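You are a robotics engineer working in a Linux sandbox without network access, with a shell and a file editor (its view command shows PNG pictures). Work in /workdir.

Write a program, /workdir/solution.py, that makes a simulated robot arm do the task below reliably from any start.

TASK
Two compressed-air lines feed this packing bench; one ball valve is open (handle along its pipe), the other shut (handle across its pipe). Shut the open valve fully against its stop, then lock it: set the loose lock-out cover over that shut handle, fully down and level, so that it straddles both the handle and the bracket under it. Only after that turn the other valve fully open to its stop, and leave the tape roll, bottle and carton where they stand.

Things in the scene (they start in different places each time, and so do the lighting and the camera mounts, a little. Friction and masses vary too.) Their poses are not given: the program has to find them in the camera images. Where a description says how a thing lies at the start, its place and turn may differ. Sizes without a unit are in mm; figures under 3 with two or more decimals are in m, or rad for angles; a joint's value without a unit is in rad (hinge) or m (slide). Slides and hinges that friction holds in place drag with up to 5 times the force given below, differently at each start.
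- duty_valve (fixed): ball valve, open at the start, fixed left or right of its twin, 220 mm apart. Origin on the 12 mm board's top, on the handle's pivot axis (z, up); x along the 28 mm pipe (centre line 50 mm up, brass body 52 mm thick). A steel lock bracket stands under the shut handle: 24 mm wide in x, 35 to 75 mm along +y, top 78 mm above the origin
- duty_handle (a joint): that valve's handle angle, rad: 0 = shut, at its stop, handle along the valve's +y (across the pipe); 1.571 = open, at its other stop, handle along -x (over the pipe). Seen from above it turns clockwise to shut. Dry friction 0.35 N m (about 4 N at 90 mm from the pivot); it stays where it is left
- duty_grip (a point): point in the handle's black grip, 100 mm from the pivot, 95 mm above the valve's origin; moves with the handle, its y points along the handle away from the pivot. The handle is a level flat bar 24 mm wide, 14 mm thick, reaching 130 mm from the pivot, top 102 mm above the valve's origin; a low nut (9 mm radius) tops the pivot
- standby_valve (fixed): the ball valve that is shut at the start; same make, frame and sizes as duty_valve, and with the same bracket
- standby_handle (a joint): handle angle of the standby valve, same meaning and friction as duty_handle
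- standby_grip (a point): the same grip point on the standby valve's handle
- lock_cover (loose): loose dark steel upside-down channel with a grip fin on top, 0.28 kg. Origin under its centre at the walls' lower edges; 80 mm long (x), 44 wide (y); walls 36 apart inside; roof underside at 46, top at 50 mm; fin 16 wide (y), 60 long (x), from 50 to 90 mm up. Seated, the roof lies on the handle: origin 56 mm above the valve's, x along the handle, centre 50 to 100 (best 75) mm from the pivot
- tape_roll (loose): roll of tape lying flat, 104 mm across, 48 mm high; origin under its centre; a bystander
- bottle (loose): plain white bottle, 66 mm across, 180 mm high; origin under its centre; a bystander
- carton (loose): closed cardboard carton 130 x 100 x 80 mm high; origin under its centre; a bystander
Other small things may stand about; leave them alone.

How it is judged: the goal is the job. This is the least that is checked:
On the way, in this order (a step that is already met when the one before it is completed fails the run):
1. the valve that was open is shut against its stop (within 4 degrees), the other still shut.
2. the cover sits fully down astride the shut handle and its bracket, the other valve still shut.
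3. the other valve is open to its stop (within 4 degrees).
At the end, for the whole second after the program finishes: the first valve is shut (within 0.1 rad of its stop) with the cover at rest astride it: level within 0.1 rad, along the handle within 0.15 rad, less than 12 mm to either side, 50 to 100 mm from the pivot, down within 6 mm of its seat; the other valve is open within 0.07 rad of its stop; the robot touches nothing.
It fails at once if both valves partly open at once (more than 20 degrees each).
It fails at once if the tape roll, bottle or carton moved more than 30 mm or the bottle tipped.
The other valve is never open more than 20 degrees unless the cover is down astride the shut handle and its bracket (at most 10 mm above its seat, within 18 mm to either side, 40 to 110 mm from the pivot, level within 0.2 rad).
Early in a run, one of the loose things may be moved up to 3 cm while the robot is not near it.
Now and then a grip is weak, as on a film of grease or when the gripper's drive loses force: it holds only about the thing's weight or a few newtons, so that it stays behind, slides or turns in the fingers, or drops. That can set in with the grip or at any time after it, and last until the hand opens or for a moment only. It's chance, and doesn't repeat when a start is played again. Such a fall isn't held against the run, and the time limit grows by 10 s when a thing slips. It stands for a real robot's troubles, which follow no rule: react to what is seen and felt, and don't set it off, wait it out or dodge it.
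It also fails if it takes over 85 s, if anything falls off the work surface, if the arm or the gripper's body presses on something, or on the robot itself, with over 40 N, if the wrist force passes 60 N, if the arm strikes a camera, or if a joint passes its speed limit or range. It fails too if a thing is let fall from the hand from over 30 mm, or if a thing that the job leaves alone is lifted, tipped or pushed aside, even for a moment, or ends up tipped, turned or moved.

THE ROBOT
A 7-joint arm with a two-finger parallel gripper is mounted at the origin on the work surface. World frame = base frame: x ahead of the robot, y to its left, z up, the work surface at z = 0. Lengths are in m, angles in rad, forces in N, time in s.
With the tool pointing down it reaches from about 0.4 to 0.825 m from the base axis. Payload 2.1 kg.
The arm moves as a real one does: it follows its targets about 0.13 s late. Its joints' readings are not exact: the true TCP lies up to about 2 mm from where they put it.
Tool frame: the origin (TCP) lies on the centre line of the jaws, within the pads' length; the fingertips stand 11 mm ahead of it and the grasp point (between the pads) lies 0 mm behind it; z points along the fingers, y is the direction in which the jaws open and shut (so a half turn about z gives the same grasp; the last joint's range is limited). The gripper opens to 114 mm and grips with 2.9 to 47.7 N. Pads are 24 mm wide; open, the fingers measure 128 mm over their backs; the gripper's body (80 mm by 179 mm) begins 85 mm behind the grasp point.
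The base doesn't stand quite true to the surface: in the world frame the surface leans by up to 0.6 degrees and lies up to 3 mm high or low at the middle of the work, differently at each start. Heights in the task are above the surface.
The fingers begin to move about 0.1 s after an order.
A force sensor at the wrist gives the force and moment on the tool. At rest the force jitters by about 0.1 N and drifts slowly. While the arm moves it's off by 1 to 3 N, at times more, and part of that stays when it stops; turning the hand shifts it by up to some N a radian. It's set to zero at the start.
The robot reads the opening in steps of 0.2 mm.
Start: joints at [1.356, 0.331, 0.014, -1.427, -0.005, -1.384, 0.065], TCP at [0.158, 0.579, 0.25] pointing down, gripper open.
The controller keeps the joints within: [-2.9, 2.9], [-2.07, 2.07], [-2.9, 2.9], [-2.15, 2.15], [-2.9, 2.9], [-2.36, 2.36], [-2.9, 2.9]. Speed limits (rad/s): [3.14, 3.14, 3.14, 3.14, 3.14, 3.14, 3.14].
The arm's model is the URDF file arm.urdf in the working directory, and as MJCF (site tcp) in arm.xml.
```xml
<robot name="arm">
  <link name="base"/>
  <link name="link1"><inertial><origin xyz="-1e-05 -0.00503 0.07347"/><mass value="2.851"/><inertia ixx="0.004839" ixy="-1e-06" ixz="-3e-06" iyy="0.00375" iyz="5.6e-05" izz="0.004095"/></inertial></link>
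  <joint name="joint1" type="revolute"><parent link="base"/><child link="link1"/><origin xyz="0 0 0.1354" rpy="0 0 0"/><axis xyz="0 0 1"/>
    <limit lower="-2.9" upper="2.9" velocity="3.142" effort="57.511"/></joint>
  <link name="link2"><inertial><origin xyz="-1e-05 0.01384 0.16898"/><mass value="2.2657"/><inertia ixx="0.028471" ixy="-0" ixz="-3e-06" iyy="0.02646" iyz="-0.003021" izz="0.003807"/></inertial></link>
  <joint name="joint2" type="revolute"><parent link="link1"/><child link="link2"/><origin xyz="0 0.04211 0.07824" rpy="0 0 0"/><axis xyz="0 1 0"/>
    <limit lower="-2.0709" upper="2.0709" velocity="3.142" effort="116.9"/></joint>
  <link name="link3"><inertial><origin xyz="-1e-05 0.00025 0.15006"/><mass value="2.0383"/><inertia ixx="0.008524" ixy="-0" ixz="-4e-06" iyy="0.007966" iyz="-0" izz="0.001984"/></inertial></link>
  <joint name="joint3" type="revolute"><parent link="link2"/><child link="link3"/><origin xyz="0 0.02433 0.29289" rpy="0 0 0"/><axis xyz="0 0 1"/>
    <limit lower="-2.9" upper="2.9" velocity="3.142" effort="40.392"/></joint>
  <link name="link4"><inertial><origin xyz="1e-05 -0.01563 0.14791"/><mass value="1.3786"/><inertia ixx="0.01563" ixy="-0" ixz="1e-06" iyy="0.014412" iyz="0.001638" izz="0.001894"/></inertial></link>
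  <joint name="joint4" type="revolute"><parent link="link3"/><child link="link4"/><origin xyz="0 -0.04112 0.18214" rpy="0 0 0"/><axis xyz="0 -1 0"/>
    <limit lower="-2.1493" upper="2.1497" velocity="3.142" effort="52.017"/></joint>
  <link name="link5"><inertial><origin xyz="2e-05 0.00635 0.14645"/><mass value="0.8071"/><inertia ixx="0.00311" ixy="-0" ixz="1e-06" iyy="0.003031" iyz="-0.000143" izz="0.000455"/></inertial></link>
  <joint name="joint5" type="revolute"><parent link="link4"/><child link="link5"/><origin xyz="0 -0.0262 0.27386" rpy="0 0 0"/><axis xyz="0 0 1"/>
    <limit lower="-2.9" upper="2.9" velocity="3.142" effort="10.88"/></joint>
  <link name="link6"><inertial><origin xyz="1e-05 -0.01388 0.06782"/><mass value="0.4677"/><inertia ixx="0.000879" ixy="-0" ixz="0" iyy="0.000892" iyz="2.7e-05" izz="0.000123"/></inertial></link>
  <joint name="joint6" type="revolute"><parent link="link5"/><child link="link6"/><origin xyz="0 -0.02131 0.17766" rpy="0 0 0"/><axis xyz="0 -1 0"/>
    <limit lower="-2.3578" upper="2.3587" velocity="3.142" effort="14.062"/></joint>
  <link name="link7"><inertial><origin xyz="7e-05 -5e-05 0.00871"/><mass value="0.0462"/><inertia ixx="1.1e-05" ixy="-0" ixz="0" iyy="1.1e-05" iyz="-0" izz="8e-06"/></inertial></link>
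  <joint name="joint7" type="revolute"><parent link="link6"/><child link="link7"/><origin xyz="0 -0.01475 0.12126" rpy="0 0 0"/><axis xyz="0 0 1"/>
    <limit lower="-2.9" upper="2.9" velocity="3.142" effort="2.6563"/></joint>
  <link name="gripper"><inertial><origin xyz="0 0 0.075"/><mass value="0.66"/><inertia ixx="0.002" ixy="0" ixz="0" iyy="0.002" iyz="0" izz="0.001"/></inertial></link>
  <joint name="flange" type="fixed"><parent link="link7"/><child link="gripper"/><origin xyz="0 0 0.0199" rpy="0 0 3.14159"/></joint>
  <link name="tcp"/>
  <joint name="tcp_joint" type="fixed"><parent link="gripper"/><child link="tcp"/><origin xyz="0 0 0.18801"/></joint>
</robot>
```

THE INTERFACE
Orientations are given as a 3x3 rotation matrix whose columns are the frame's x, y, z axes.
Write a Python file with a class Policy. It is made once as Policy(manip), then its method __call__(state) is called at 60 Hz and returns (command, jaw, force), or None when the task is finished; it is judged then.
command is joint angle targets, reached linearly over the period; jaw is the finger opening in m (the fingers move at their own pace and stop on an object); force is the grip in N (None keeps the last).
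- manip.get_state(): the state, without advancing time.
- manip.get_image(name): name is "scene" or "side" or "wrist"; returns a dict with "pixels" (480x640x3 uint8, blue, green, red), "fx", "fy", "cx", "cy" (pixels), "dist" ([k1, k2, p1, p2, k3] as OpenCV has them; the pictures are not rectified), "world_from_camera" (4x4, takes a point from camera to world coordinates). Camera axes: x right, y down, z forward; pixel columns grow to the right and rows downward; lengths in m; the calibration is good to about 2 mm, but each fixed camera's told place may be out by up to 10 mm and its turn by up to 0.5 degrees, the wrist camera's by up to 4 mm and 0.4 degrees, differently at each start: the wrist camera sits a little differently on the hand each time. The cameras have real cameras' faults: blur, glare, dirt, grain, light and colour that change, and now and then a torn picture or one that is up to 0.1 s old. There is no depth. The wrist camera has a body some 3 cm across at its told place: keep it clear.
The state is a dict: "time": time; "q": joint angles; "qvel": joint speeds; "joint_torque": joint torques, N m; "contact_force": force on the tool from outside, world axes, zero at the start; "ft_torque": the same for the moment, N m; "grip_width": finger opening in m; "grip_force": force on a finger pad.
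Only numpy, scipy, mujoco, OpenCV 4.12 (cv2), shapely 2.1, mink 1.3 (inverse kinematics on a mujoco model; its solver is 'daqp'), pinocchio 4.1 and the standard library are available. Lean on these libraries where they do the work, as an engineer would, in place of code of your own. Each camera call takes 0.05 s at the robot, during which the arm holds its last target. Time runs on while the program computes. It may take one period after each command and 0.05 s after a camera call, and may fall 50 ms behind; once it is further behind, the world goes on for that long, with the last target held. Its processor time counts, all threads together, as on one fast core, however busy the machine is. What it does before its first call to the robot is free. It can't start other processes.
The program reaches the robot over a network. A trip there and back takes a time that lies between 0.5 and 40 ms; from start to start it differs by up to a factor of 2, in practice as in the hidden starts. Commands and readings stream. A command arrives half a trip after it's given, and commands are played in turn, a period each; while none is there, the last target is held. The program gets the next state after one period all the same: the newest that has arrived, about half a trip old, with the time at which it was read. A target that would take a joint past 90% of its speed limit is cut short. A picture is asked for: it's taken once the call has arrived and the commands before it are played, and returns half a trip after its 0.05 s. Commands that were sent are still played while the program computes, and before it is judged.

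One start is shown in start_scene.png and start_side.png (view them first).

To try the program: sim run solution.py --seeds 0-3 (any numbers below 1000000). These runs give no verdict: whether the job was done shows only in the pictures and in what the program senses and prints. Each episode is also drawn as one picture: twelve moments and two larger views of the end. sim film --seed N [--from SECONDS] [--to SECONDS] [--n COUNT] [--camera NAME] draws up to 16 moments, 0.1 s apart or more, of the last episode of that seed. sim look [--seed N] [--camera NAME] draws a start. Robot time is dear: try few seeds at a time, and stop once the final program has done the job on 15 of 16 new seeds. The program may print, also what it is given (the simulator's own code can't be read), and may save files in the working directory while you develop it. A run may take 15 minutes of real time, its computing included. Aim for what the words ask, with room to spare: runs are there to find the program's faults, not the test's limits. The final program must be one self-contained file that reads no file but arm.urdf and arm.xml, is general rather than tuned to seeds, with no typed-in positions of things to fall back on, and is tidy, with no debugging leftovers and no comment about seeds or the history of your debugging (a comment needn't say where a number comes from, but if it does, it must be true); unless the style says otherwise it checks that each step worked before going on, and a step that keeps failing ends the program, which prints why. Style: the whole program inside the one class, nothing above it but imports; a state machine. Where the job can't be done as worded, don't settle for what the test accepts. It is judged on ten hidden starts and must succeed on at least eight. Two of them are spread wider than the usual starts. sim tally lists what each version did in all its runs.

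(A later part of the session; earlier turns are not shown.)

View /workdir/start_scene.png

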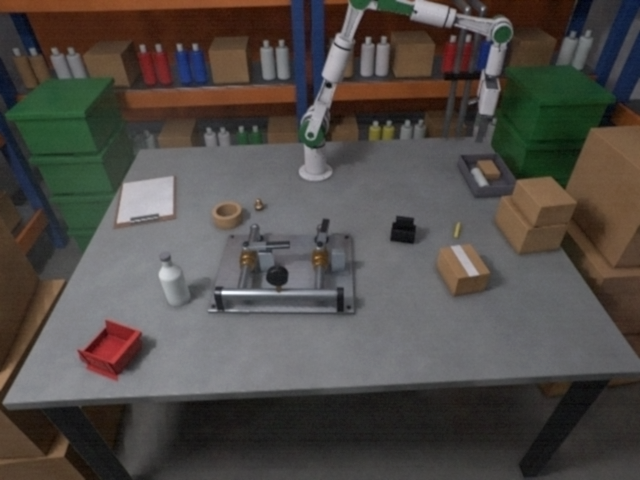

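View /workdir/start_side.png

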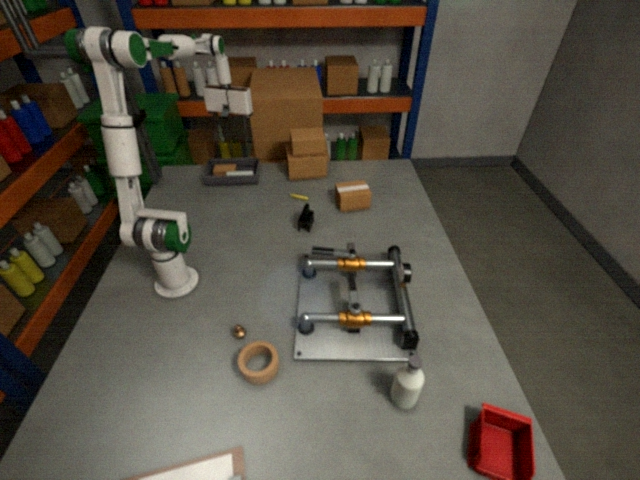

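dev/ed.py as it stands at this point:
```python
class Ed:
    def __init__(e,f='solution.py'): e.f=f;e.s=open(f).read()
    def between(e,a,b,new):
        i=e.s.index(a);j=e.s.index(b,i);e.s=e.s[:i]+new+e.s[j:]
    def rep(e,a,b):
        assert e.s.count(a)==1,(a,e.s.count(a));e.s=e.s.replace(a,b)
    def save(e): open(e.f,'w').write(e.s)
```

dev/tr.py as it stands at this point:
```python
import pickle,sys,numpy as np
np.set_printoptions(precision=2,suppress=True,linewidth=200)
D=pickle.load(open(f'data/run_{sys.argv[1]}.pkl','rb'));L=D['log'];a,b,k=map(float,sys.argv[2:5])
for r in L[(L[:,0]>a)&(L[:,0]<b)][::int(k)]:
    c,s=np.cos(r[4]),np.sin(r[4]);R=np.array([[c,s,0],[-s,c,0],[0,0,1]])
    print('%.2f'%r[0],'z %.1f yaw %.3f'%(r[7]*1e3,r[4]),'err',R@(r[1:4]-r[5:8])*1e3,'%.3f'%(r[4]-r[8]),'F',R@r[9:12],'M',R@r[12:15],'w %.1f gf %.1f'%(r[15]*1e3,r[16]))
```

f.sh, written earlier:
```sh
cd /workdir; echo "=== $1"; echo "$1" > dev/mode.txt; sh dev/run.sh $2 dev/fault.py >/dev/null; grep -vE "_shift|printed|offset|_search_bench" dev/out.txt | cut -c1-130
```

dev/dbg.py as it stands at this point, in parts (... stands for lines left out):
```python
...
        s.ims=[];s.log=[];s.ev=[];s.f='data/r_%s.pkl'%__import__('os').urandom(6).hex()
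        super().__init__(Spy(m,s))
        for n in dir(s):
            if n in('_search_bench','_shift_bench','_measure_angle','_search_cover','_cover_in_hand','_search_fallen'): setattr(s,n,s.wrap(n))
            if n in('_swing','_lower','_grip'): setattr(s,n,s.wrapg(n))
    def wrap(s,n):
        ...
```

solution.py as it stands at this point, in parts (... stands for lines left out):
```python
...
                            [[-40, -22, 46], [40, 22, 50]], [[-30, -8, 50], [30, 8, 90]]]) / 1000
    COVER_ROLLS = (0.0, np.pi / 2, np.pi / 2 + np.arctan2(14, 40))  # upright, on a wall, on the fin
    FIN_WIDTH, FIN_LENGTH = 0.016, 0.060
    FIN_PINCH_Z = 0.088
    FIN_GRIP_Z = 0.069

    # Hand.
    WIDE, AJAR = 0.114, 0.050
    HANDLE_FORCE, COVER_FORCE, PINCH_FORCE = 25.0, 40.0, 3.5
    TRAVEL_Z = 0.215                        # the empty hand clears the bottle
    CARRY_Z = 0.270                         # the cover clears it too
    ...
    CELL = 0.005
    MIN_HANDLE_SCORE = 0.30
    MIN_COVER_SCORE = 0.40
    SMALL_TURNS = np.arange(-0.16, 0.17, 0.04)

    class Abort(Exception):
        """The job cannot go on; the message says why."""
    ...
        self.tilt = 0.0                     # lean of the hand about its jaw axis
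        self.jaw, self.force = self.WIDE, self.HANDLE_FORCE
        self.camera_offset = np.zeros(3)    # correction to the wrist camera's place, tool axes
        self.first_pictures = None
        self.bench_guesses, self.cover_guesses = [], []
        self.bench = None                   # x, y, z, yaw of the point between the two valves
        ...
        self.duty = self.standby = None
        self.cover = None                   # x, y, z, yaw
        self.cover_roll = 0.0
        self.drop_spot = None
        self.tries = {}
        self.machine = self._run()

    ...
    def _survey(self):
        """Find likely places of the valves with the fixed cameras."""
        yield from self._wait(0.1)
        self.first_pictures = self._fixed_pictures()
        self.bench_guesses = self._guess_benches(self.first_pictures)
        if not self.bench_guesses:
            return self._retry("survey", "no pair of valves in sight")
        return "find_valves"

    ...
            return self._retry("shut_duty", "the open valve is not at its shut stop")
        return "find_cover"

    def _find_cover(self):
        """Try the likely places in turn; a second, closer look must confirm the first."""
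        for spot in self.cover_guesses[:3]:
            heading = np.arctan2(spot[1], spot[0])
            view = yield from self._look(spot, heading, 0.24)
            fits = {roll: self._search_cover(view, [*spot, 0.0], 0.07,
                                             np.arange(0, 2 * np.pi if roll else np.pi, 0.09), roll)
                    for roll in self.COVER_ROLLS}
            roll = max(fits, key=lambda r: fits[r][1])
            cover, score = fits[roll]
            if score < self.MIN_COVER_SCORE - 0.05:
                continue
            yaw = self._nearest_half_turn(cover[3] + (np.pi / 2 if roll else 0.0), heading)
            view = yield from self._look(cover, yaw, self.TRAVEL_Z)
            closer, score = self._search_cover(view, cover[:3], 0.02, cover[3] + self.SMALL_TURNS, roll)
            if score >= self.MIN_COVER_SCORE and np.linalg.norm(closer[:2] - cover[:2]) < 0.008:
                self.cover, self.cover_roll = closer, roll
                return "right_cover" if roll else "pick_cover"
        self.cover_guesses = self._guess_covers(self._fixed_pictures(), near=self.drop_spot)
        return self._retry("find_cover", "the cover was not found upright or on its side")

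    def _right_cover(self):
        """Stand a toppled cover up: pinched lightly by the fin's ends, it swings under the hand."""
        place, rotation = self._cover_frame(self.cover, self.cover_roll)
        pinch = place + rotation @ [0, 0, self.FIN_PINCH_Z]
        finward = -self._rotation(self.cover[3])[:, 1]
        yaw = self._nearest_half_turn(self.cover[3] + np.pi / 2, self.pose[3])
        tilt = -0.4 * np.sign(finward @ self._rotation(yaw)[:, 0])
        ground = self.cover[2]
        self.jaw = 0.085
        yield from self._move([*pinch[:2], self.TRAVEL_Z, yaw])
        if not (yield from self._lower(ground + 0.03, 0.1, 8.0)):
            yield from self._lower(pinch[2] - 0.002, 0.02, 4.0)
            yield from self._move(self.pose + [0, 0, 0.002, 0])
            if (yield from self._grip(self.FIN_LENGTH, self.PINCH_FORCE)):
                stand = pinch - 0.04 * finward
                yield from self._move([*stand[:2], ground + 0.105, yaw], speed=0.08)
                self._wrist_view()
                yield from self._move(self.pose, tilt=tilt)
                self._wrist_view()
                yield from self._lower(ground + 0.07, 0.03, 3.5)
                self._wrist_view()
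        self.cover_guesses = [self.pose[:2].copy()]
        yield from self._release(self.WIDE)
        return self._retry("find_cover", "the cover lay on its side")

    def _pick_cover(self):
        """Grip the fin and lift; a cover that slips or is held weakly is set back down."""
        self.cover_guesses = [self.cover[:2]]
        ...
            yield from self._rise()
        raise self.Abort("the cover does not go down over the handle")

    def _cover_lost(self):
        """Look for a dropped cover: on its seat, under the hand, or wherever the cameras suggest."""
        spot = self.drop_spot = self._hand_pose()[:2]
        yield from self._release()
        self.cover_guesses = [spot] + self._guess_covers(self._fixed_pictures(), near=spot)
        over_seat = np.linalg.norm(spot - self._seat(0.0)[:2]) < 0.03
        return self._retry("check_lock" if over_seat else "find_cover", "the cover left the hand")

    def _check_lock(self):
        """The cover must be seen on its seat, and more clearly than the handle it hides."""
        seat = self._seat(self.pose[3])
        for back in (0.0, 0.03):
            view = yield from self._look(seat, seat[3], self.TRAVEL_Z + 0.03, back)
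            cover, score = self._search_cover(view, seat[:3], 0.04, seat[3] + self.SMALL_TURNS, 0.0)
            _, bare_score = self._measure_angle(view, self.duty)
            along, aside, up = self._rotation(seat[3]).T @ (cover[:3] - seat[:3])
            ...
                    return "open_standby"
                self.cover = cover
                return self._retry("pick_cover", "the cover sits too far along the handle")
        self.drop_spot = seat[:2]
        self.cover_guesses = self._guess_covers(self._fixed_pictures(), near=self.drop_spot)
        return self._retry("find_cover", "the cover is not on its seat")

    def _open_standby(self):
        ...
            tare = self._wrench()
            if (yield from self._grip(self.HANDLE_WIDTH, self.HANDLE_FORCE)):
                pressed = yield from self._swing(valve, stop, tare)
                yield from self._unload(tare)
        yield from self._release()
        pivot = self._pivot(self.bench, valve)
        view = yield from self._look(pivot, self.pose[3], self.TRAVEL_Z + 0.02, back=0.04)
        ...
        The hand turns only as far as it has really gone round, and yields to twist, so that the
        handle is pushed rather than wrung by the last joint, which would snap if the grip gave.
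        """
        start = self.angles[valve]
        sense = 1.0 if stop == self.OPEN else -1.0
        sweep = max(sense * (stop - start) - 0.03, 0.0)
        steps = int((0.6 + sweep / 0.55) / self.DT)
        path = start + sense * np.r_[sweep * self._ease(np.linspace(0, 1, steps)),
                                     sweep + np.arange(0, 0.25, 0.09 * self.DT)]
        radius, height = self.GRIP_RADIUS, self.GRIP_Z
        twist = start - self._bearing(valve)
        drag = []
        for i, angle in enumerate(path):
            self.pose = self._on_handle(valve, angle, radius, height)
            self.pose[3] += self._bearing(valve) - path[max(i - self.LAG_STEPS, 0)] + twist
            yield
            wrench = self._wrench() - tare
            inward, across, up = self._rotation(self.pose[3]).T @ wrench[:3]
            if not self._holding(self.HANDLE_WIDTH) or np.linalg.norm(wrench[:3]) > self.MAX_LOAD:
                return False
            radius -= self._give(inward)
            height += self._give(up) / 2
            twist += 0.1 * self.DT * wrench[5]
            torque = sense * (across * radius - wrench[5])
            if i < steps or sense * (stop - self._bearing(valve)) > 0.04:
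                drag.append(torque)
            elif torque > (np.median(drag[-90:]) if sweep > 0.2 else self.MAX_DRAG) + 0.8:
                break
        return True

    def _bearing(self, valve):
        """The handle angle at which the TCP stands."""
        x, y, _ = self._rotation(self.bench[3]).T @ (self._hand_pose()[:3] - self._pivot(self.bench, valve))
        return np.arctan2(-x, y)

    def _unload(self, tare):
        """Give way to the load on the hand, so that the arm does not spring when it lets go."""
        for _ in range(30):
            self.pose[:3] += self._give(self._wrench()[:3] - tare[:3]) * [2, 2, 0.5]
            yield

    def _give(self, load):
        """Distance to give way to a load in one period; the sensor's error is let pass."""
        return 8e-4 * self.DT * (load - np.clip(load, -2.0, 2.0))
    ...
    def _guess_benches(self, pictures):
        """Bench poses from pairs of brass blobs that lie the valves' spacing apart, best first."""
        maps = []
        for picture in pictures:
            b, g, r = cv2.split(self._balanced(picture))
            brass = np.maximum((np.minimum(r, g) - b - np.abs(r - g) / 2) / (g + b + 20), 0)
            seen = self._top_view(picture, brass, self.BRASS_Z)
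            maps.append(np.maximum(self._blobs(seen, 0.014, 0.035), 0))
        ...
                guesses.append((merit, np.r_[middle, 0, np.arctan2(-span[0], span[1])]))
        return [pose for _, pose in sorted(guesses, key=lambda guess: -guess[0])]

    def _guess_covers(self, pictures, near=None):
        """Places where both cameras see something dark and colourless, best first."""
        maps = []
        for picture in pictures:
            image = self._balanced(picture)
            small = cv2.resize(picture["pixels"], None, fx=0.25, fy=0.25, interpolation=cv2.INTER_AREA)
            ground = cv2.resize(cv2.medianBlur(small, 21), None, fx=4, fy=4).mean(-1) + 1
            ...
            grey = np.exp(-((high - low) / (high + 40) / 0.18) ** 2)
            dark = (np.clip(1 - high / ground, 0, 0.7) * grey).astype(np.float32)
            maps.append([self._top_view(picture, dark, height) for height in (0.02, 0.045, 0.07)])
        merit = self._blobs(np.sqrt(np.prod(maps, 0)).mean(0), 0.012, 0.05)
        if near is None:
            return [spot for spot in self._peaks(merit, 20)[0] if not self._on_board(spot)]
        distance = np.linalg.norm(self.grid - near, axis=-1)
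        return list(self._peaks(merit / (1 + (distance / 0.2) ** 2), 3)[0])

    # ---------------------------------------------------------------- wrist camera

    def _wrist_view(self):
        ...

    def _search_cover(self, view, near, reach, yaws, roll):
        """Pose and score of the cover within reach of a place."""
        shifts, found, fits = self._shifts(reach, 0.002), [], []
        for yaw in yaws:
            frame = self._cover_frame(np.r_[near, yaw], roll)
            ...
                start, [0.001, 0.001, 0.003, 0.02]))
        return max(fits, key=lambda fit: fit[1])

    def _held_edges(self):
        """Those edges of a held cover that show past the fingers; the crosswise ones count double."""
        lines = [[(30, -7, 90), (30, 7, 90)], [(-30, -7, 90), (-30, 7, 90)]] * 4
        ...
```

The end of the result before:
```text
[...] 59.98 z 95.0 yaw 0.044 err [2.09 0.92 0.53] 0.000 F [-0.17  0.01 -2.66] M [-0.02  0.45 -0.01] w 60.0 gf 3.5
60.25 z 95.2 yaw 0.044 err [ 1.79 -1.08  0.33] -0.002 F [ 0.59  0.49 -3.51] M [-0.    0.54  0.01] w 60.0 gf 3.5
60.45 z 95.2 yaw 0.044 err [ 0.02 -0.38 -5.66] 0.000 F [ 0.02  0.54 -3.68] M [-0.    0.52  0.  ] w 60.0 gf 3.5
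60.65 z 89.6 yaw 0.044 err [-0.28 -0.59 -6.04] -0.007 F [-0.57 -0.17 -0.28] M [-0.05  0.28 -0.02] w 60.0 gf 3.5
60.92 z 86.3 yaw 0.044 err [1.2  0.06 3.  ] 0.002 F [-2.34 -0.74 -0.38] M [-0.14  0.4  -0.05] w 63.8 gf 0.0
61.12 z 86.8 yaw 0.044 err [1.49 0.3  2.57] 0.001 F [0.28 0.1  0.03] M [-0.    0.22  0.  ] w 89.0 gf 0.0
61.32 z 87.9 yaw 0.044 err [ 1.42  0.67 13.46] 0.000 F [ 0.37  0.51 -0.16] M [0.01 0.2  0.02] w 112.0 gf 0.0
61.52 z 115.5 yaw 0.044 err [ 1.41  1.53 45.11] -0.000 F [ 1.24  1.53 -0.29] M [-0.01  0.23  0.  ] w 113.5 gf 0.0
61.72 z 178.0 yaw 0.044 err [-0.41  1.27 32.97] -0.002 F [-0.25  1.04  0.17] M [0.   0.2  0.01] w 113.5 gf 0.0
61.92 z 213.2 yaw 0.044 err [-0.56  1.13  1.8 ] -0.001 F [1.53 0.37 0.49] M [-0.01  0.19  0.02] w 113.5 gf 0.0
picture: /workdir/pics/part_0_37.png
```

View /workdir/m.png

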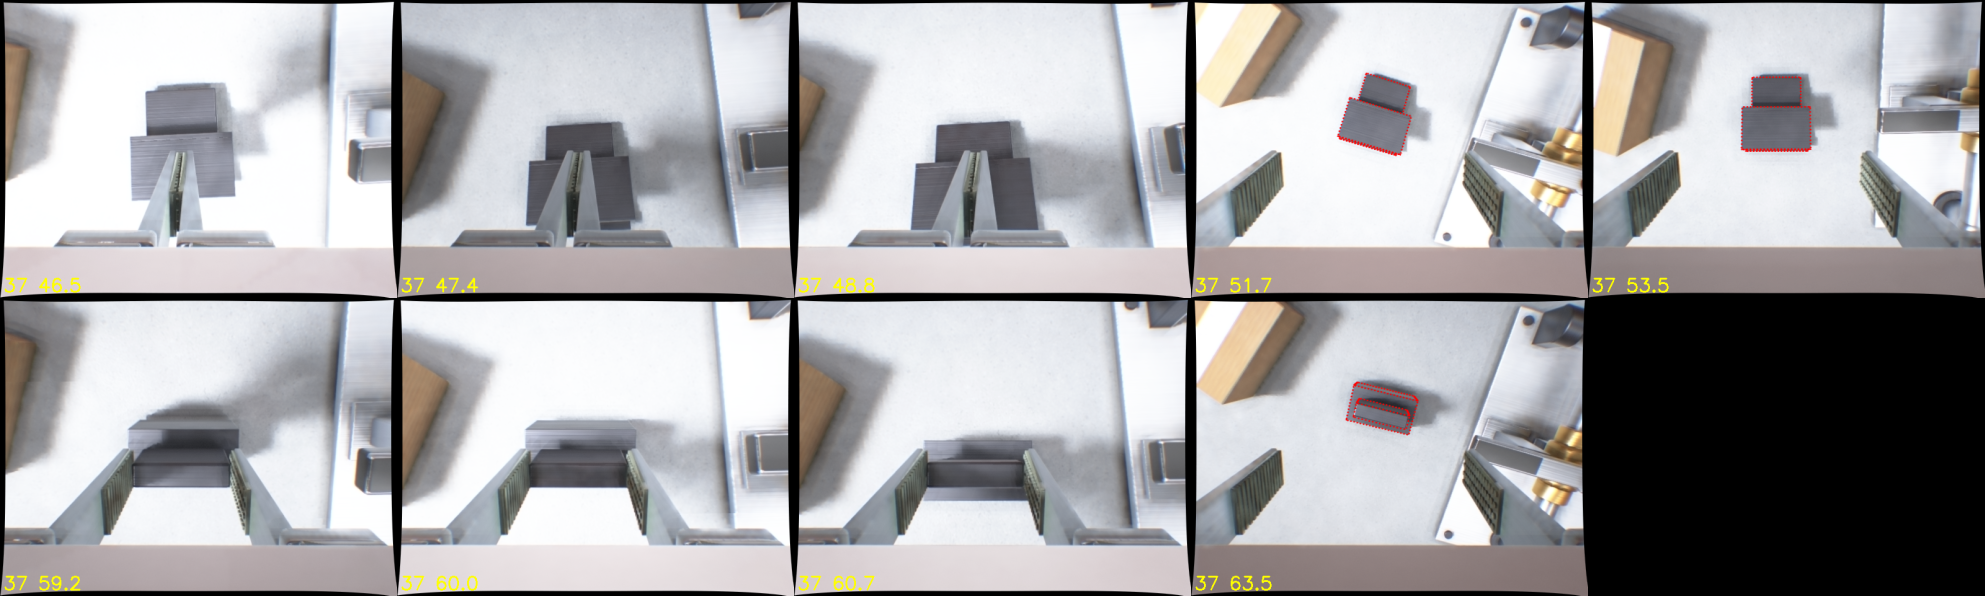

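```bash
cd /workdir; python3 - <<'E'
import sys;sys.path.insert(0,'dev')
from ed import Ed
e=Ed()
e.between("    def _find_cover(","    def _pick_cover(",'''    def _find_cover(self):
        """Try the likely places in turn, until two looks in a row agree on the cover's pose."""
        for spot in self.cover_guesses[:3]:
            cover = None
            heading = yaw = np.arctan2(spot[1], spot[0])
            for height in (0.25, self.TRAVEL_Z, self.TRAVEL_Z + 0.01):
                view = yield from self._look(spot, yaw, height)
                previous = cover
                cover, roll, margin = self._recognise_cover(view, spot, 0.1 if cover is None else 0.04)
                if margin < -0.06:
                    break
                if previous is not None and margin > 0 and np.linalg.norm((cover - previous)[:2]) < 0.006:
                    self.cover, self.cover_roll = cover, roll
                    return "right_cover" if roll else "pick_cover"
                spot = cover[:2]
                yaw = self._nearest_half_turn(cover[3] + (np.pi / 2 if roll else 0.0), heading)
        self.cover_guesses = self._guess_covers(self._darkness(self._fixed_pictures()))
        return self._retry("find_cover", "the cover was not found upright or on its side")

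    def _right_cover(self):
        """Stand a toppled cover up: pinched lightly by the fin's ends, it swings under the hand."""
        place, rotation = self._cover_frame(self.cover, self.cover_roll)
        pinch = place + rotation @ [0, 0, self.FIN_PINCH_Z]
        finward = -self._rotation(self.cover[3])[:, 1]
        yaw = self._nearest_half_turn(self.cover[3] + np.pi / 2, self.pose[3])
        ground = self.cover[2]
        self.cover_guesses = [self.cover[:2]]
        self.jaw = self.FIN_LENGTH + 0.025
        yield from self._move([*pinch[:2], self.TRAVEL_Z, yaw])
        yield from self._move([*pinch[:2], 0.16, yaw])
        if (yield from self._lower(ground + 0.03, 0.08, 6.0)):
            yield from self._rise()
            return self._retry("find_cover", "the toppled cover's fin is out of reach")
        yield from self._lower(pinch[2] - 0.002, 0.02, 4.0)
        yield from self._move(self.pose + [0, 0, 0.002, 0])
        if (yield from self._grip(self.FIN_LENGTH, self.PINCH_FORCE)):
            # Leaning the hand makes up for the last of the swing, which the pads' friction stops.
            lean = -0.3 * np.sign(finward @ self._rotation(yaw)[:, 0])
            yield from self._move([*self.cover[:2], ground + 0.103, yaw], speed=0.07)
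            yield from self._move(self.pose, tilt=lean)
            yield from self._lower(ground + 0.07, 0.03, 3.5, until=self._hand_empty)
        yield from self._release(self.FIN_LENGTH + 0.025)
        return self._retry("find_cover", "the cover lay on its side")

''')
e.between("    def _cover_lost(","    def _check_lock(",'''    def _cover_lost(self):
        """Look for a dropped cover: on its seat, under the hand, or wherever something is new."""
        spot = self._hand_pose()[:2]
        yield from self._release()
        self.cover_guesses = self._guess_dropped_cover(spot)
        over_seat = np.linalg.norm(spot - self._seat(0.0)[:2]) < 0.03
        return self._retry("check_lock" if over_seat else "find_cover", "the cover left the hand")

''')
e.rep('''        self.drop_spot = seat[:2]
        self.cover_guesses = self._guess_covers(self._fixed_pictures(), near=self.drop_spot)
''','''        self.cover_guesses = self._guess_dropped_cover(seat[:2])
''')
e.rep("        self.drop_spot = None\n","")
e.rep('''        self.first_pictures = self._fixed_pictures()
        self.bench_guesses = self._guess_benches(self.first_pictures)
''','''        pictures = self._fixed_pictures()
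        self.bench_guesses = self._guess_benches(pictures)
        self.first_darkness = self._darkness(pictures)
''')
e.s=e.s.replace("self.first_pictures","self.first_darkness")
e.between("    def _guess_covers(","        maps = []\n        for picture in pictures:\n            image",'''    def _darkness(self, pictures):
        """Map of where both cameras see something dark and colourless at the cover's heights."""
''')
e.between("        merit = self._blobs(np.sqrt(np.prod","    # ---------------------------------------------------------------- wrist camera",'''        return np.sqrt(np.prod(maps, 0)).mean(0)

    def _guess_covers(self, darkness):
        """Dark blobs beside the board, best first."""
        spots, _ = self._peaks(self._blobs(darkness, 0.012, 0.05), 20)
        return [spot for spot in spots if not self._on_board(spot)]

    def _guess_dropped_cover(self, spot):
        """The place of the drop, and dark blobs near it that were not there at the start."""
        known = cv2.dilate(self.first_darkness, np.ones((3, 3)))
        new = np.maximum(self._darkness(self._fixed_pictures()) - known, 0)
        nearness = 1 / (1 + (np.linalg.norm(self.grid - spot, axis=-1) / 0.25) ** 2)
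        spots, values = self._peaks(self._blobs(new, 0.012, 0.05) * nearness, 3)
        guesses = list(spots)
        guesses.insert(int(np.sum(values[:2] > 0.1)), spot)
        return guesses

''')
e.rep("    def _held_edges(",'''    def _recognise_cover(self, view, spot, reach):
        """Pose and roll of the best fitting cover, and by how much its score beats the pass mark."""
        fits = []
        for roll in self.COVER_ROLLS:
            yaws = np.arange(0, 2 * np.pi if roll else np.pi, 0.09)
            fits.append((*self._search_cover(view, np.r_[spot, 0.0], reach, yaws, roll), roll))
        pose, score, roll = max(fits, key=lambda fit: fit[1])
        return pose, roll, score - (self.MIN_TOPPLED_SCORE if roll else self.MIN_COVER_SCORE)

    def _held_edges(''')
e.rep("self._shifts(reach, 0.002), [], []","self._shifts(reach, 0.002 if reach < 0.05 else 0.003), [], []")
e.rep("    SMALL_TURNS","    MIN_TOPPLED_SCORE = 0.48\n    SMALL_TURNS") if 0 else None
e.rep("    SMALL_TURNS = np.arange(-0.16, 0.17, 0.04)\n","    MIN_TOPPLED_SCORE = 0.48\n")
e.rep("seat[3] + self.SMALL_TURNS","seat[3] + np.arange(-0.16, 0.17, 0.04)")
e.rep("FIN_PINCH_Z = 0.088","FIN_PINCH_Z = 0.086");e.rep("25.0, 40.0, 3.5","25.0, 40.0, 5.0")
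e.between("        start = self.angles[valve]\n        sense","    def _bearing(",'''        sense = 1.0 if stop == self.OPEN else -1.0
        angle, rate = self.angles[valve], 0.0
        radius, height = self.GRIP_RADIUS, self.GRIP_Z
        bearings = [self._bearing(valve)] * self.LAG_STEPS
        twist = angle - bearings[0]
        drag = []
        while abs(angle - bearings[-1]) < 0.5:
            bearings.append(self._bearing(valve))
            left = sense * (stop - bearings[-1])
            rate = min(rate + 0.6 * self.DT, np.clip(2.2 * left, 0.12, 0.7))
            angle += sense * rate * self.DT
            self.pose = self._on_handle(valve, angle, radius, height)
            self.pose[3] += 2 * bearings[-1] - bearings[-1 - self.LAG_STEPS] + twist - angle
            yield
            wrench = self._wrench() - tare
            inward, across, up = self._rotation(self.pose[3]).T @ wrench[:3]
            if not self._holding(self.HANDLE_WIDTH) or np.linalg.norm(wrench[:3]) > self.MAX_LOAD:
                return False
            radius -= self._give(inward)
            height += self._give(up) / 2
            twist += 0.12 * self.DT * wrench[5]
            torque = sense * (across * radius - wrench[5])
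            if left > 0.05:
                drag.append(torque)
            limit = np.median(drag[-60:]) if len(drag) > 120 and left < 0.05 else self.MAX_DRAG + 0.3
            if torque > limit + 0.7:
                return True
            if left < -0.1:
                break
        return False

''')
e.between("    def _unload(","    def _give(","")
e.rep("                yield from self._unload(tare)\n","                # Take the load off the arm, so that it does not spring when it lets go.\n                yield from self._move(self._hand_pose(), speed=0.15)\n                yield from self._wait(0.15)\n")
e.save()
E
cat > dev/mz.py <<'E'
import pickle,sys,numpy as np
for s in sys.argv[1:]:
    L=pickle.load(open(f'data/run_{s}.pkl','rb'))['log'];print(s,'max Mz %.2f'%np.abs(L[:,14]).max(),end='; ')
print()
E
sed -i 's/_search_fallen/_recognise_cover/' dev/dbg.py; sed -i 's/_search_bench"/_search_bench|_search_cover"/' dev/f.sh
sh dev/f.sh "weak 0.5" 32; sh dev/f.sh "drop 0.6" 36-37;  sh dev/f.sh "drop 0.9" 39-40; python3 dev/mz.py 32 36 37 39 40; python3 dev/tr.py 36 7.5 14.5 12
```

```text
=== weak 0.5
seed 32: ran (49.45 s, 1.88 s of it while the program computed)
  peaks (forces smoothed over 0.04 s; joint_speed as a share of its limit): {'wrist_N': 18.1, 'joint_speed': 0.62}
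    7.5 _grip True [ 0.4252 -0.0571  0.1064 -0.0604] w 0.0239 [-0.5  3.7  0.8] 
    8.3 _swing False [ 0.4256 -0.0526  0.1063 -0.0842] w 0.0285 [-0.9 -6.   1. ] [ 0.5292  0.0335  0.1043 -1.6155]
    10.6 _measure_angle 1.4734 0.5971 
    10.6 s: the open valve is not at its shut stop; going to shut_duty
    13.0 _grip True [ 0.4262 -0.0495  0.1064 -0.1384] w 0.0239 [0.  1.3 1.4] 
    16.8 _swing True [ 0.5293  0.0346  0.1062 -1.6094] w 0.0242 [-14.    0.3   7.2] [ 0.5292  0.0335  0.1043 -1.6155]
    19.1 _measure_angle 0.0119 0.5424 
    21.8 _recognise_cover [0.471  0.466  0.0047 2.2012] 0.0 0.2053 
    24.4 _recognise_cover [0.471  0.4655 0.0008 2.2009] 0.0 0.159 
    26.8 _grip True [0.4711 0.4655 0.0699 2.1962] w 0.0158 [ 0.  -0.   0.3] 
    27.6 _cover_in_hand [0. 0. 0.] 0.0 (array([ 0.0019, -0.0005, -0.0004, -0.0083]), 0.68, array([ 0.0013, -0.0005, -0.0015, -0.04
    31.6 _cover_in_hand [0. 0. 0.] 0.0 (array([ 0.0017, -0.0005, -0.0005,  0.0014]), 0.71, array([ 0.0007, -0.0005, -0.0023, -0.05
    34.6 _lower True [0.5281 0.0084 0.1383 1.5267] w 0.0158 [0.2 0.1 2.8] 
    34.7 _cover_in_hand [0. 0. 0.] 0.0 (array([ 0.0008, -0.0004, -0.0016, -0.0243]), 0.8, array([ 0.0008, -0.0004, -0.0016, -0.023
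    36.6 _measure_angle -0.0195 0.4059 
    41.5 _grip True [ 0.5378  0.2538  0.1065 -1.5809] w 0.0239 [ 0.3 -0.6  0.6] 
    45.8 _swing True [ 0.4373  0.16    0.1058 -0.0434] w 0.0240 [ 1.1 17.6  0.5] [ 0.4347  0.1579  0.1043 -0.0447]
    48.1 _measure_angle 1.5665 0.6477 
    Done: first valve shut and locked, second valve open.
seed 32 drawn, picture: /workdir/pics/film_59_32.png
1 run
=== drop 0.6
seed 36: ran (71.0 s, 5.51 s of it while the program computed)
  peaks (forces smoothed over 0.04 s; joint_speed as a share of its limit): {'wrist_N': 19.79, 'joint_speed': 0.66}
    7.6 _grip True [ 0.5201  0.1742  0.1054 -0.034 ] w 0.0239 [-1.5  3.7  0.2] 
    11.6 _swing True [ 0.6219  0.2684  0.1041 -1.5872] w 0.0240 [-16.9  -4.4   5.1] [ 0.6219  0.2683  0.1034 -1.5937]
    13.9 _measure_angle 0.0041 0.6097 
    15.8 _recognise_cover [ 0.5487 -0.2518 -0.0035  2.0476] 0.0 0.2245 
    17.9 _recognise_cover [ 0.5477 -0.251  -0.0027  2.058 ] 0.0 0.2115 
    20.3 _grip True [ 0.5485 -0.2508  0.0665 -1.0756] w 0.0159 [-0.1  0.4  1. ] 
    21.1 _cover_in_hand [0. 0. 0.] 0.0 (array([-0.0009, -0.0011,  0.0006, -0.003 ]), 0.64, array([-0.0017, -0.0011, -0.0007, -0.04
    22.8 s: the cover left the hand; going to find_cover
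    24.1 _recognise_cover [ 0.5477 -0.2534 -0.0035  2.0435] 0.0 0.2501 
    26.0 _recognise_cover [ 0.5472 -0.2536 -0.0014  2.0495] 0.0 0.1989 
    28.4 _grip True [ 0.548  -0.2533  0.0677 -1.0849] w 0.0159 [-0.1  0.4  0.7] 
    29.2 _cover_in_hand [0. 0. 0.] 0.0 (array([-0.0013, -0.0011, -0.0013, -0.0066]), 0.68, array([-0.002 , -0.0011, -0.0022, -0.04
    31.9 s: the cover left the hand; going to find_cover
    33.4 _recognise_cover [ 0.429  -0.2174 -0.0021  5.1121] 1.9075 0.2362 
    35.5 _recognise_cover [ 0.4282 -0.2167 -0.0031  5.1114] 1.9075 0.2019 
    39.5 _lower True [ 0.3903 -0.2328  0.0132  0.3984] w 0.0851 [0.3 0.1 5.7] 
    40.2 _grip True [ 0.3893 -0.2317  0.014   0.4023] w 0.0600 [-0.2  0.5 -1.9] 
    42.9 _lower True [ 0.431  -0.217   0.0965  0.399 ] w 0.0600 [-0.5  0.1  0. ] 
    44.6 s: the cover lay on its side; going to find_cover
    45.9 _recognise_cover [ 0.4303 -0.2194 -0.0001  1.9778] 0.0 0.2431 
    48.0 _recognise_cover [ 0.4293 -0.2194 -0.0001  1.9747] 0.0 0.2114 
    50.4 _grip True [ 0.4303 -0.2195  0.069  -1.1595] w 0.0159 [-0.   0.4  1.3] 
    51.2 _cover_in_hand [0. 0. 0.] 0.0 (array([-0.0019, -0.0012, -0.0016,  0.0007]), 0.67, array([-0.0027, -0.0011, -0.0028, -0.04
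    55.4 _cover_in_hand [0. 0. 0.] 0.0 (array([-0.0019, -0.0012, -0.0017,  0.0016]), 0.8, array([-0.002 , -0.0012, -0.0018,  0.002
    58.6 _lower True [ 0.6219  0.2432  0.1349 -1.5952] w 0.0159 [-1.4  0.7  2.6] 
    58.7 _cover_in_hand [0. 0. 0.] 0.0 (array([-0.0017, -0.0013, -0.0013, -0.0068]), 0.74, array([-0.0024, -0.0013, -0.0025, -0.05
    60.5 _measure_angle 0.0088 0.423 
    63.3 _grip True [ 0.6136  0.0486  0.1055 -1.5674] w 0.0239 [-1.3  0.7  1.5] 
    67.3 _swing True [ 0.5139 -0.0474  0.1061 -0.019 ] w 0.0240 [-1.2 18.3  3.4] [ 0.5147 -0.0493  0.1034 -0.0229]
    69.6 _measure_angle 1.5751 0.6693 
    Done: first valve shut and locked, second valve open.
seed 37: stopped at 35.59 s: joint 6 passed its speed limit (35.59 s, 2.73 s of it while the program computed)
  peaks (forces smoothed over 0.04 s; joint_speed as a share of its limit): {'wrist_N': 19.6, 'joint_speed': 1.12}
    8.1 _grip True [ 0.517   0.0054  0.104  -0.1269] w 0.0245 [0.4 4.8 1.9] 
    11.9 _swing True [ 0.6104  0.0881  0.1025 -1.4959] w 0.0242 [-16.2  -2.1   6.3] [ 0.609   0.0884  0.102  -1.5054]
    14.2 _measure_angle -0.0055 0.5882 
    16.7 _recognise_cover [ 0.3509  0.3416 -0.0109  1.1465] 0.0 0.1863 
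    18.5 _recognise_cover [ 0.3507  0.3414 -0.0088  1.1524] 0.0 0.2122 
    20.9 _grip True [0.3509 0.3415 0.0604 1.1515] w 0.0158 [ 0.4 -0.  -0.2] 
    21.7 _cover_in_hand [0. 0. 0.] 0.0 (array([-0.0005,  0.0021, -0.002 , -0.0348]), 0.72, array([-0.0008,  0.0021, -0.0025, -0.06
    24.5 s: the cover left the hand; going to find_cover
    26.2 _recognise_cover [ 0.3289  0.1824 -0.0032  1.9814] 1.9075 0.1946 
    27.8 _recognise_cover [ 0.328   0.1835 -0.0067  1.9902] 1.9075 0.2707 
    31.8 _lower True [0.3659 0.2005 0.0081 0.4199] w 0.0851 [-0.6  2.   7.2] 
    32.5 _grip True [0.3659 0.2006 0.0099 0.4186] w 0.0600 [ 0.1  0.5 -1.7] 
    35.5 _lower True [ 0.4674  0.3678  0.2689 -0.0102] w 0.0600 [-1.2  1.8  0.5] 
seed 36 drawn, picture: /workdir/pics/film_61_36.png
seed 37 drawn, picture: /workdir/pics/film_61_37.png
2 run
=== drop 0.9
seed 39: ran (61.56 s, 4.12 s of it while the program computed)
  peaks (forces smoothed over 0.04 s; joint_speed as a share of its limit): {'wrist_N': 21.44, 'joint_speed': 0.67}
    7.4 _grip True [ 0.4345 -0.005   0.1057 -0.2555] w 0.0239 [ 1.3  5.1 -0. ] 
    11.2 _swing True [ 0.5344  0.067   0.1062 -1.6096] w 0.0243 [-18.8  -1.5   8. ] [ 0.5351  0.0672  0.1037 -1.6169]
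    13.5 _measure_angle 0.0022 0.6014 
    15.1 _recognise_cover [ 0.5213 -0.3729 -0.0008  2.1689] 0.0 0.1592 
    16.9 _recognise_cover [ 0.5195 -0.373  -0.0081  2.1655] 0.0 0.2104 
    19.3 _grip True [ 0.5197 -0.3731  0.0611 -0.9744] w 0.0158 [ 0.  -0.3  0.4] 
    20.1 _cover_in_hand [0. 0. 0.] 0.0 (array([ 0.0015, -0.0004,  0.0035, -0.0004]), 0.7, array([ 0.0008, -0.0004,  0.0024, -0.041
    23.1 s: the cover left the hand; going to find_cover
    24.8 _recognise_cover [ 0.4234 -0.1772 -0.0013  5.989 ] 1.9075 0.162 
    27.5 _recognise_cover [ 0.4223 -0.1769 -0.0023  5.9851] 1.9075 0.1739 
    31.7 _lower True [ 0.4102 -0.2163  0.0089 -1.8689] w 0.0851 [-0.7  0.4  8.8] 
    32.4 _grip True [ 0.4092 -0.2157  0.0097 -1.8704] w 0.0600 [-0.1 -0.3 -1.5] 
    35.4 _lower True [ 0.4225 -0.1768  0.088  -1.8687] w 0.0600 [0.6 3.7 5.5] 
    37.1 s: the cover lay on its side; going to find_cover
    39.0 _recognise_cover [ 0.4227 -0.1764 -0.003   2.8476] 0.0 0.2397 
    40.4 _recognise_cover [ 0.4227 -0.1762 -0.0027  2.8472] 0.0 0.2759 
    42.9 _grip True [ 0.4228 -0.1762  0.0664 -0.2971] w 0.0158 [ 0.2 -0.4  0.5] 
    43.6 _cover_in_hand [0. 0. 0.] 0.0 (array([-0.0002, -0.0005, -0.0029, -0.0146]), 0.71, array([-0.    , -0.0003, -0.0025, -0.01
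    46.9 _cover_in_hand [0. 0. 0.] 0.0 (array([ 0.0016, -0.0004,  0.    ,  0.0035]), 0.75, array([ 0.0008, -0.0004, -0.0013, -0.03
    50.0 _lower True [ 0.5339  0.0422  0.1367 -1.6167] w 0.0159 [-0.2  0.2  3.1] 
    50.2 _cover_in_hand [0. 0. 0.] 0.0 (array([ 0.0011, -0.0006, -0.0001,  0.0051]), 0.81, array([ 0.0012, -0.0006, -0.    ,  0.00
    52.0 _measure_angle 0.0032 0.4833 
    54.9 _grip True [ 0.5452  0.287   0.1059 -1.5994] w 0.0239 [ 2.5  0.4 -0.7] 
    58.0 _swing True [ 0.4435  0.1944  0.1046 -0.039 ] w 0.0239 [ 4.7  4.1 -1.9] [ 0.4407  0.1916  0.1037 -0.0461]
    60.2 _measure_angle 1.5707 0.642 
    Done: first valve shut and locked, second valve open.
seed 40: ran (79.79 s, 15.57 s of it while the program computed)
  peaks (forces smoothed over 0.04 s; joint_speed as a share of its limit): {'wrist_N': 14.68, 'joint_speed': 0.6}
    8.0 _grip True [ 0.5574 -0.1612  0.1033 -0.3713] w 0.0239 [-0.2 -1.  -0.3] 
    11.4 _swing True [ 0.6614 -0.1006  0.1019 -1.6912] w 0.0239 [-12.6   1.3   1.9] [ 0.6615 -0.1007  0.1012 -1.6925]
    13.7 _measure_angle -0.0062 0.5519 
    15.4 _recognise_cover [ 0.3569 -0.3986 -0.0011  2.1018] 0.0 0.1042 
    17.0 _recognise_cover [ 0.3563 -0.4     0.0012  2.1014] 0.0 0.1789 
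    19.4 _grip True [ 0.3565 -0.4002  0.0704 -1.0362] w 0.0159 [ 0.1 -0.2  1.4] 
    20.2 _cover_in_hand [0. 0. 0.] 0.0 (array([ 0.0001, -0.0005, -0.0022,  0.0119]), 0.69, array([-0.0004, -0.0006, -0.0016, -0.03
    23.2 s: the cover left the hand; going to find_cover
    24.9 _recognise_cover [ 0.5097 -0.4921 -0.0431  1.0327] 0.0 -0.0737 
    27.3 _recognise_cover [ 0.5415 -0.1254  0.0052  1.4519] 1.9075 -0.0897 
    29.5 _recognise_cover [ 0.6233  0.0792 -0.      6.1597] 1.5708 -0.0338 
    32.0 _recognise_cover [0.661  0.0838 0.0069 1.4457] 0.0 0.0078 
    33.1 _recognise_cover [0.636  0.0778 0.0168 2.9985] 1.9075 -0.0237 
    33.1 s: the cover was not found upright or on its side; going to find_cover
    35.2 _recognise_cover [ 0.6473  0.4555 -0.0202  2.8884] 0.0 0.0323 
    37.4 _recognise_cover [0.6519 0.4405 0.0059 2.888 ] 0.0 0.0467 
    38.4 _recognise_cover [0.6557 0.4356 0.0007 6.0313] 1.5708 0.0538 
    41.2 _recognise_cover [ 0.1205  0.6375 -0.0092  3.1501] 0.0 0.0849 
    43.9 _recognise_cover [ 0.1613  0.6348 -0.0023  0.0151] 0.0 0.0586 
    45.0 _recognise_cover [0.1781 0.6269 0.017  4.7259] 1.5708 -0.0566 
    47.4 _recognise_cover [ 0.4329  0.3132 -0.0021  3.5324] 1.9075 -0.2255 
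    47.4 s: the cover was not found upright or on its side; going to find_cover
    49.8 _recognise_cover [ 0.645   0.4562 -0.021   2.8865] 0.0 0.0176 
    51.8 _recognise_cover [0.6548 0.4521 0.0041 2.89  ] 0.0 0.0542 
    52.8 _recognise_cover [0.6514 0.4405 0.0038 2.8885] 0.0 0.0372 
    55.5 _recognise_cover [ 0.0315  0.6289 -0.0064  1.5666] 1.9075 -0.0971 
    57.4 _recognise_cover [ 0.1694  0.6356 -0.0063  0.0047] 0.0 -0.0251 
    59.9 _recognise_cover [0.1836 0.642  0.0063 3.1549] 1.9075 -0.1024 
    59.9 s: the cover was not found upright or on its side; going to find_cover
    64.5 _recognise_cover [ 0.504  -0.4893 -0.0338  4.2178] 1.9075 -0.1885 
    68.4 _recognise_cover [ 0.6456  0.4559 -0.0195  2.8863] 0.0 0.0258 
    70.5 _recognise_cover [0.6546 0.4524 0.0021 2.89  ] 0.0 0.0536 
    71.5 _recognise_cover [0.6519 0.4401 0.0111 2.8957] 0.0 0.0485 
    74.2 _recognise_cover [0.0353 0.6288 0.0024 4.7223] 1.5708 -0.0289 
    76.8 _recognise_cover [ 0.0192  0.6407 -0.0025  1.5736] 1.9075 0.0724 
    77.8 _recognise_cover [0.0416 0.6413 0.0001 3.1589] 1.9075 -0.0684 
    Giving up in find_cover: the cover was not found upright or on its side
seed 39 drawn, picture: /workdir/pics/film_63_39.png
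seed 40 drawn, picture: /workdir/pics/film_63_40.png
2 run
32 max Mz 0.63; 36 max Mz 0.57; 37 max Mz 0.91; 39 max Mz 0.92; 40 max Mz 0.36; 
7.51 z 105.4 yaw -0.043 err [-0.28 -1.65 -0.02] -0.008 F [-0.29  1.27  0.53] M [0.14 0.07 0.  ] w 23.9 gf 25.0
7.71 z 105.4 yaw -0.043 err [-0.29 -1.18 -0.03] -0.009 F [-1.1   2.49  0.11] M [0.43 0.2  0.  ] w 23.9 gf 25.0
7.91 z 105.4 yaw -0.041 err [-0.23  1.53  0.01] -0.006 F [-1.52  2.56  2.23] M [0.62 0.26 0.16] w 23.9 gf 25.0
8.11 z 105.3 yaw -0.037 err [0.08 6.58 0.22] -0.000 F [-0.66 -1.22  3.91] M [ 0.17 -0.02  0.24] w 23.9 gf 25.0
8.31 z 105.3 yaw -0.031 err [ 1.05 14.02  0.44] 0.008 F [-2.92 -3.02  4.2 ] M [-0.1   0.33  0.25] w 23.9 gf 25.0
8.51 z 105.1 yaw -0.049 err [ 2.51 22.68  0.89] 0.000 F [ -5.3  -10.38   7.02] M [-1.59  0.83 -0.  ] w 24.0 gf 25.0
8.71 z 105.0 yaw -0.163 err [ 2.16 28.4   1.51] -0.048 F [ -7.52 -12.95   8.93] M [-2.19  1.24 -0.25] w 24.0 gf 25.0
8.91 z 105.0 yaw -0.352 err [ 0.   29.44  2.14] -0.103 F [ -6.95 -13.74   8.87] M [-2.23  1.38 -0.21] w 24.0 gf 25.0
9.11 z 104.9 yaw -0.565 err [-2.22 25.6   2.57] -0.134 F [ -6.68 -11.12   5.96] M [-2.01  1.02  0.02] w 24.0 gf 25.0
9.31 z 104.9 yaw -0.747 err [-2.74 20.84  2.81] -0.123 F [-2.28 -7.93  2.44] M [-1.66  0.5   0.37] w 24.0 gf 25.0
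9.51 z 104.8 yaw -0.871 err [-2.2  19.13  2.96] -0.088 F [-2.12 -6.74  1.89] M [-1.66  0.27  0.37] w 24.0 gf 25.0
9.71 z 104.7 yaw -0.973 err [-1.49 20.53  3.2 ] -0.062 F [ -1.74 -10.34   4.86] M [-2.03  0.29  0.08] w 24.0 gf 25.0
9.91 z 104.6 yaw -1.104 err [-1.37 21.83  3.57] -0.067 F [ -1.22 -14.6    5.06] M [-2.37  0.   -0.27] w 24.0 gf 25.0
10.11 z 104.5 yaw -1.255 err [-1.66 22.31  3.96] -0.084 F [  1.32 -13.96   5.57] M [-2.45 -0.34 -0.35] w 24.0 gf 25.0
10.31 z 104.4 yaw -1.418 err [-2.15 21.06  4.29] -0.097 F [  3.09 -12.86   5.01] M [-2.18 -0.75 -0.22] w 24.0 gf 25.0
10.51 z 104.3 yaw -1.546 err [-2.42 15.38  4.46] -0.082 F [ 3.55 -9.42  1.95] M [-1.74 -0.71  0.13] w 24.0 gf 25.0
10.71 z 104.3 yaw -1.582 err [-2.06 10.13  4.5 ] -0.028 F [ 2.56 -5.21  0.6 ] M [-1.39 -0.54  0.48] w 24.0 gf 25.1
10.91 z 104.2 yaw -1.543 err [-1.29 10.71  4.52] 0.028 F [ 2.82 -8.11  1.18] M [-1.66 -0.58  0.14] w 24.0 gf 25.0
11.11 z 104.2 yaw -1.540 err [-0.72 13.1   4.61] 0.024 F [  3.13 -12.26   3.61] M [-2.06 -0.81 -0.55] w 24.0 gf 25.1
11.31 z 104.2 yaw -1.554 err [-0.21 15.33  4.83] 0.008 F [  3.68 -15.09   4.33] M [-2.51 -0.89 -0.42] w 24.0 gf 25.1
11.51 z 104.1 yaw -1.598 err [-0.22 15.74  5.02] -0.015 F [  4.4  -14.77   4.06] M [-2.56 -0.86 -0.28] w 24.0 gf 25.0
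11.71 z 104.1 yaw -1.586 err [ 0.37 15.57  4.76] 0.001 F [  4.72 -17.66   5.81] M [-3.1  -0.93  0.09] w 24.0 gf 25.0
11.91 z 104.0 yaw -1.587 err [0.05 2.32 0.81] 0.000 F [  3.84 -13.13  10.18] M [-2.66 -0.93  0.01] w 24.0 gf 25.0
12.11 z 103.8 yaw -1.587 err [0.08 0.1  0.29] 0.003 F [ 0.32 -2.58  7.46] M [-1.01 -0.35  0.07] w 23.9 gf 25.0
12.31 z 102.8 yaw -1.587 err [ 0.84 -0.84  1.34] 0.006 F [-0.15 -0.92 -0.63] M [-0.01 -0.02 -0.  ] w 26.2 gf 0.0
12.51 z 101.7 yaw -1.587 err [ 0.85 -0.07  2.41] 0.003 F [-0.75 -0.24 -0.51] M [-0.02 -0.02 -0.  ] w 47.9 gf 0.0
12.71 z 103.0 yaw -1.587 err [0.6  1.02 9.9 ] 0.000 F [-0.49 -0.18 -0.07] M [-0.   -0.01  0.  ] w 50.0 gf 0.0
12.91 z 124.3 yaw -1.587 err [-0.65  3.95 43.14] -0.001 F [-1.29 -0.67 -0.92] M [-0.02 -0.03 -0.  ] w 50.0 gf 0.0
13.11 z 182.4 yaw -1.587 err [ 0.24  2.19 30.37] -0.001 F [-0.45 -0.99  0.15] M [-0.   -0.02  0.  ] w 50.0 gf 0.0
13.31 z 212.8 yaw -1.587 err [15.84  1.62  7.18] -0.003 F [-0.83  0.12 -0.13] M [-0.02  0.01  0.  ] w 50.9 gf 0.0
13.51 z 225.2 yaw -1.587 err [30.5  -0.78  8.41] -0.005 F [ 0.19 -0.2  -1.27] M [-0.01 -0.01  0.  ] w 74.5 gf 0.0
13.71 z 236.0 yaw -1.587 err [-6.58 -2.51 -1.01] 0.014 F [2.08 0.13 0.03] M [ 0.   -0.14  0.  ] w 101.4 gf 0.0
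13.91 z 234.9 yaw -1.587 err [3.4  0.41 0.06] -0.006 F [-1.43 -1.12 -0.03] M [-0.05  0.08  0.01] w 113.4 gf 0.0
14.18 z 234.5 yaw -1.549 err [13.83 -2.03  0.92] 0.033 F [-0.71  0.23 -0.37] M [-0.01  0.   -0.  ] w 113.5 gf 0.0
14.38 z 235.2 yaw -1.411 err [ 39.77 -13.49   1.96] 0.099 F [-0.82 -0.7  -0.01] M [-0.    0.05  0.  ] w 113.5 gf 0.0
```

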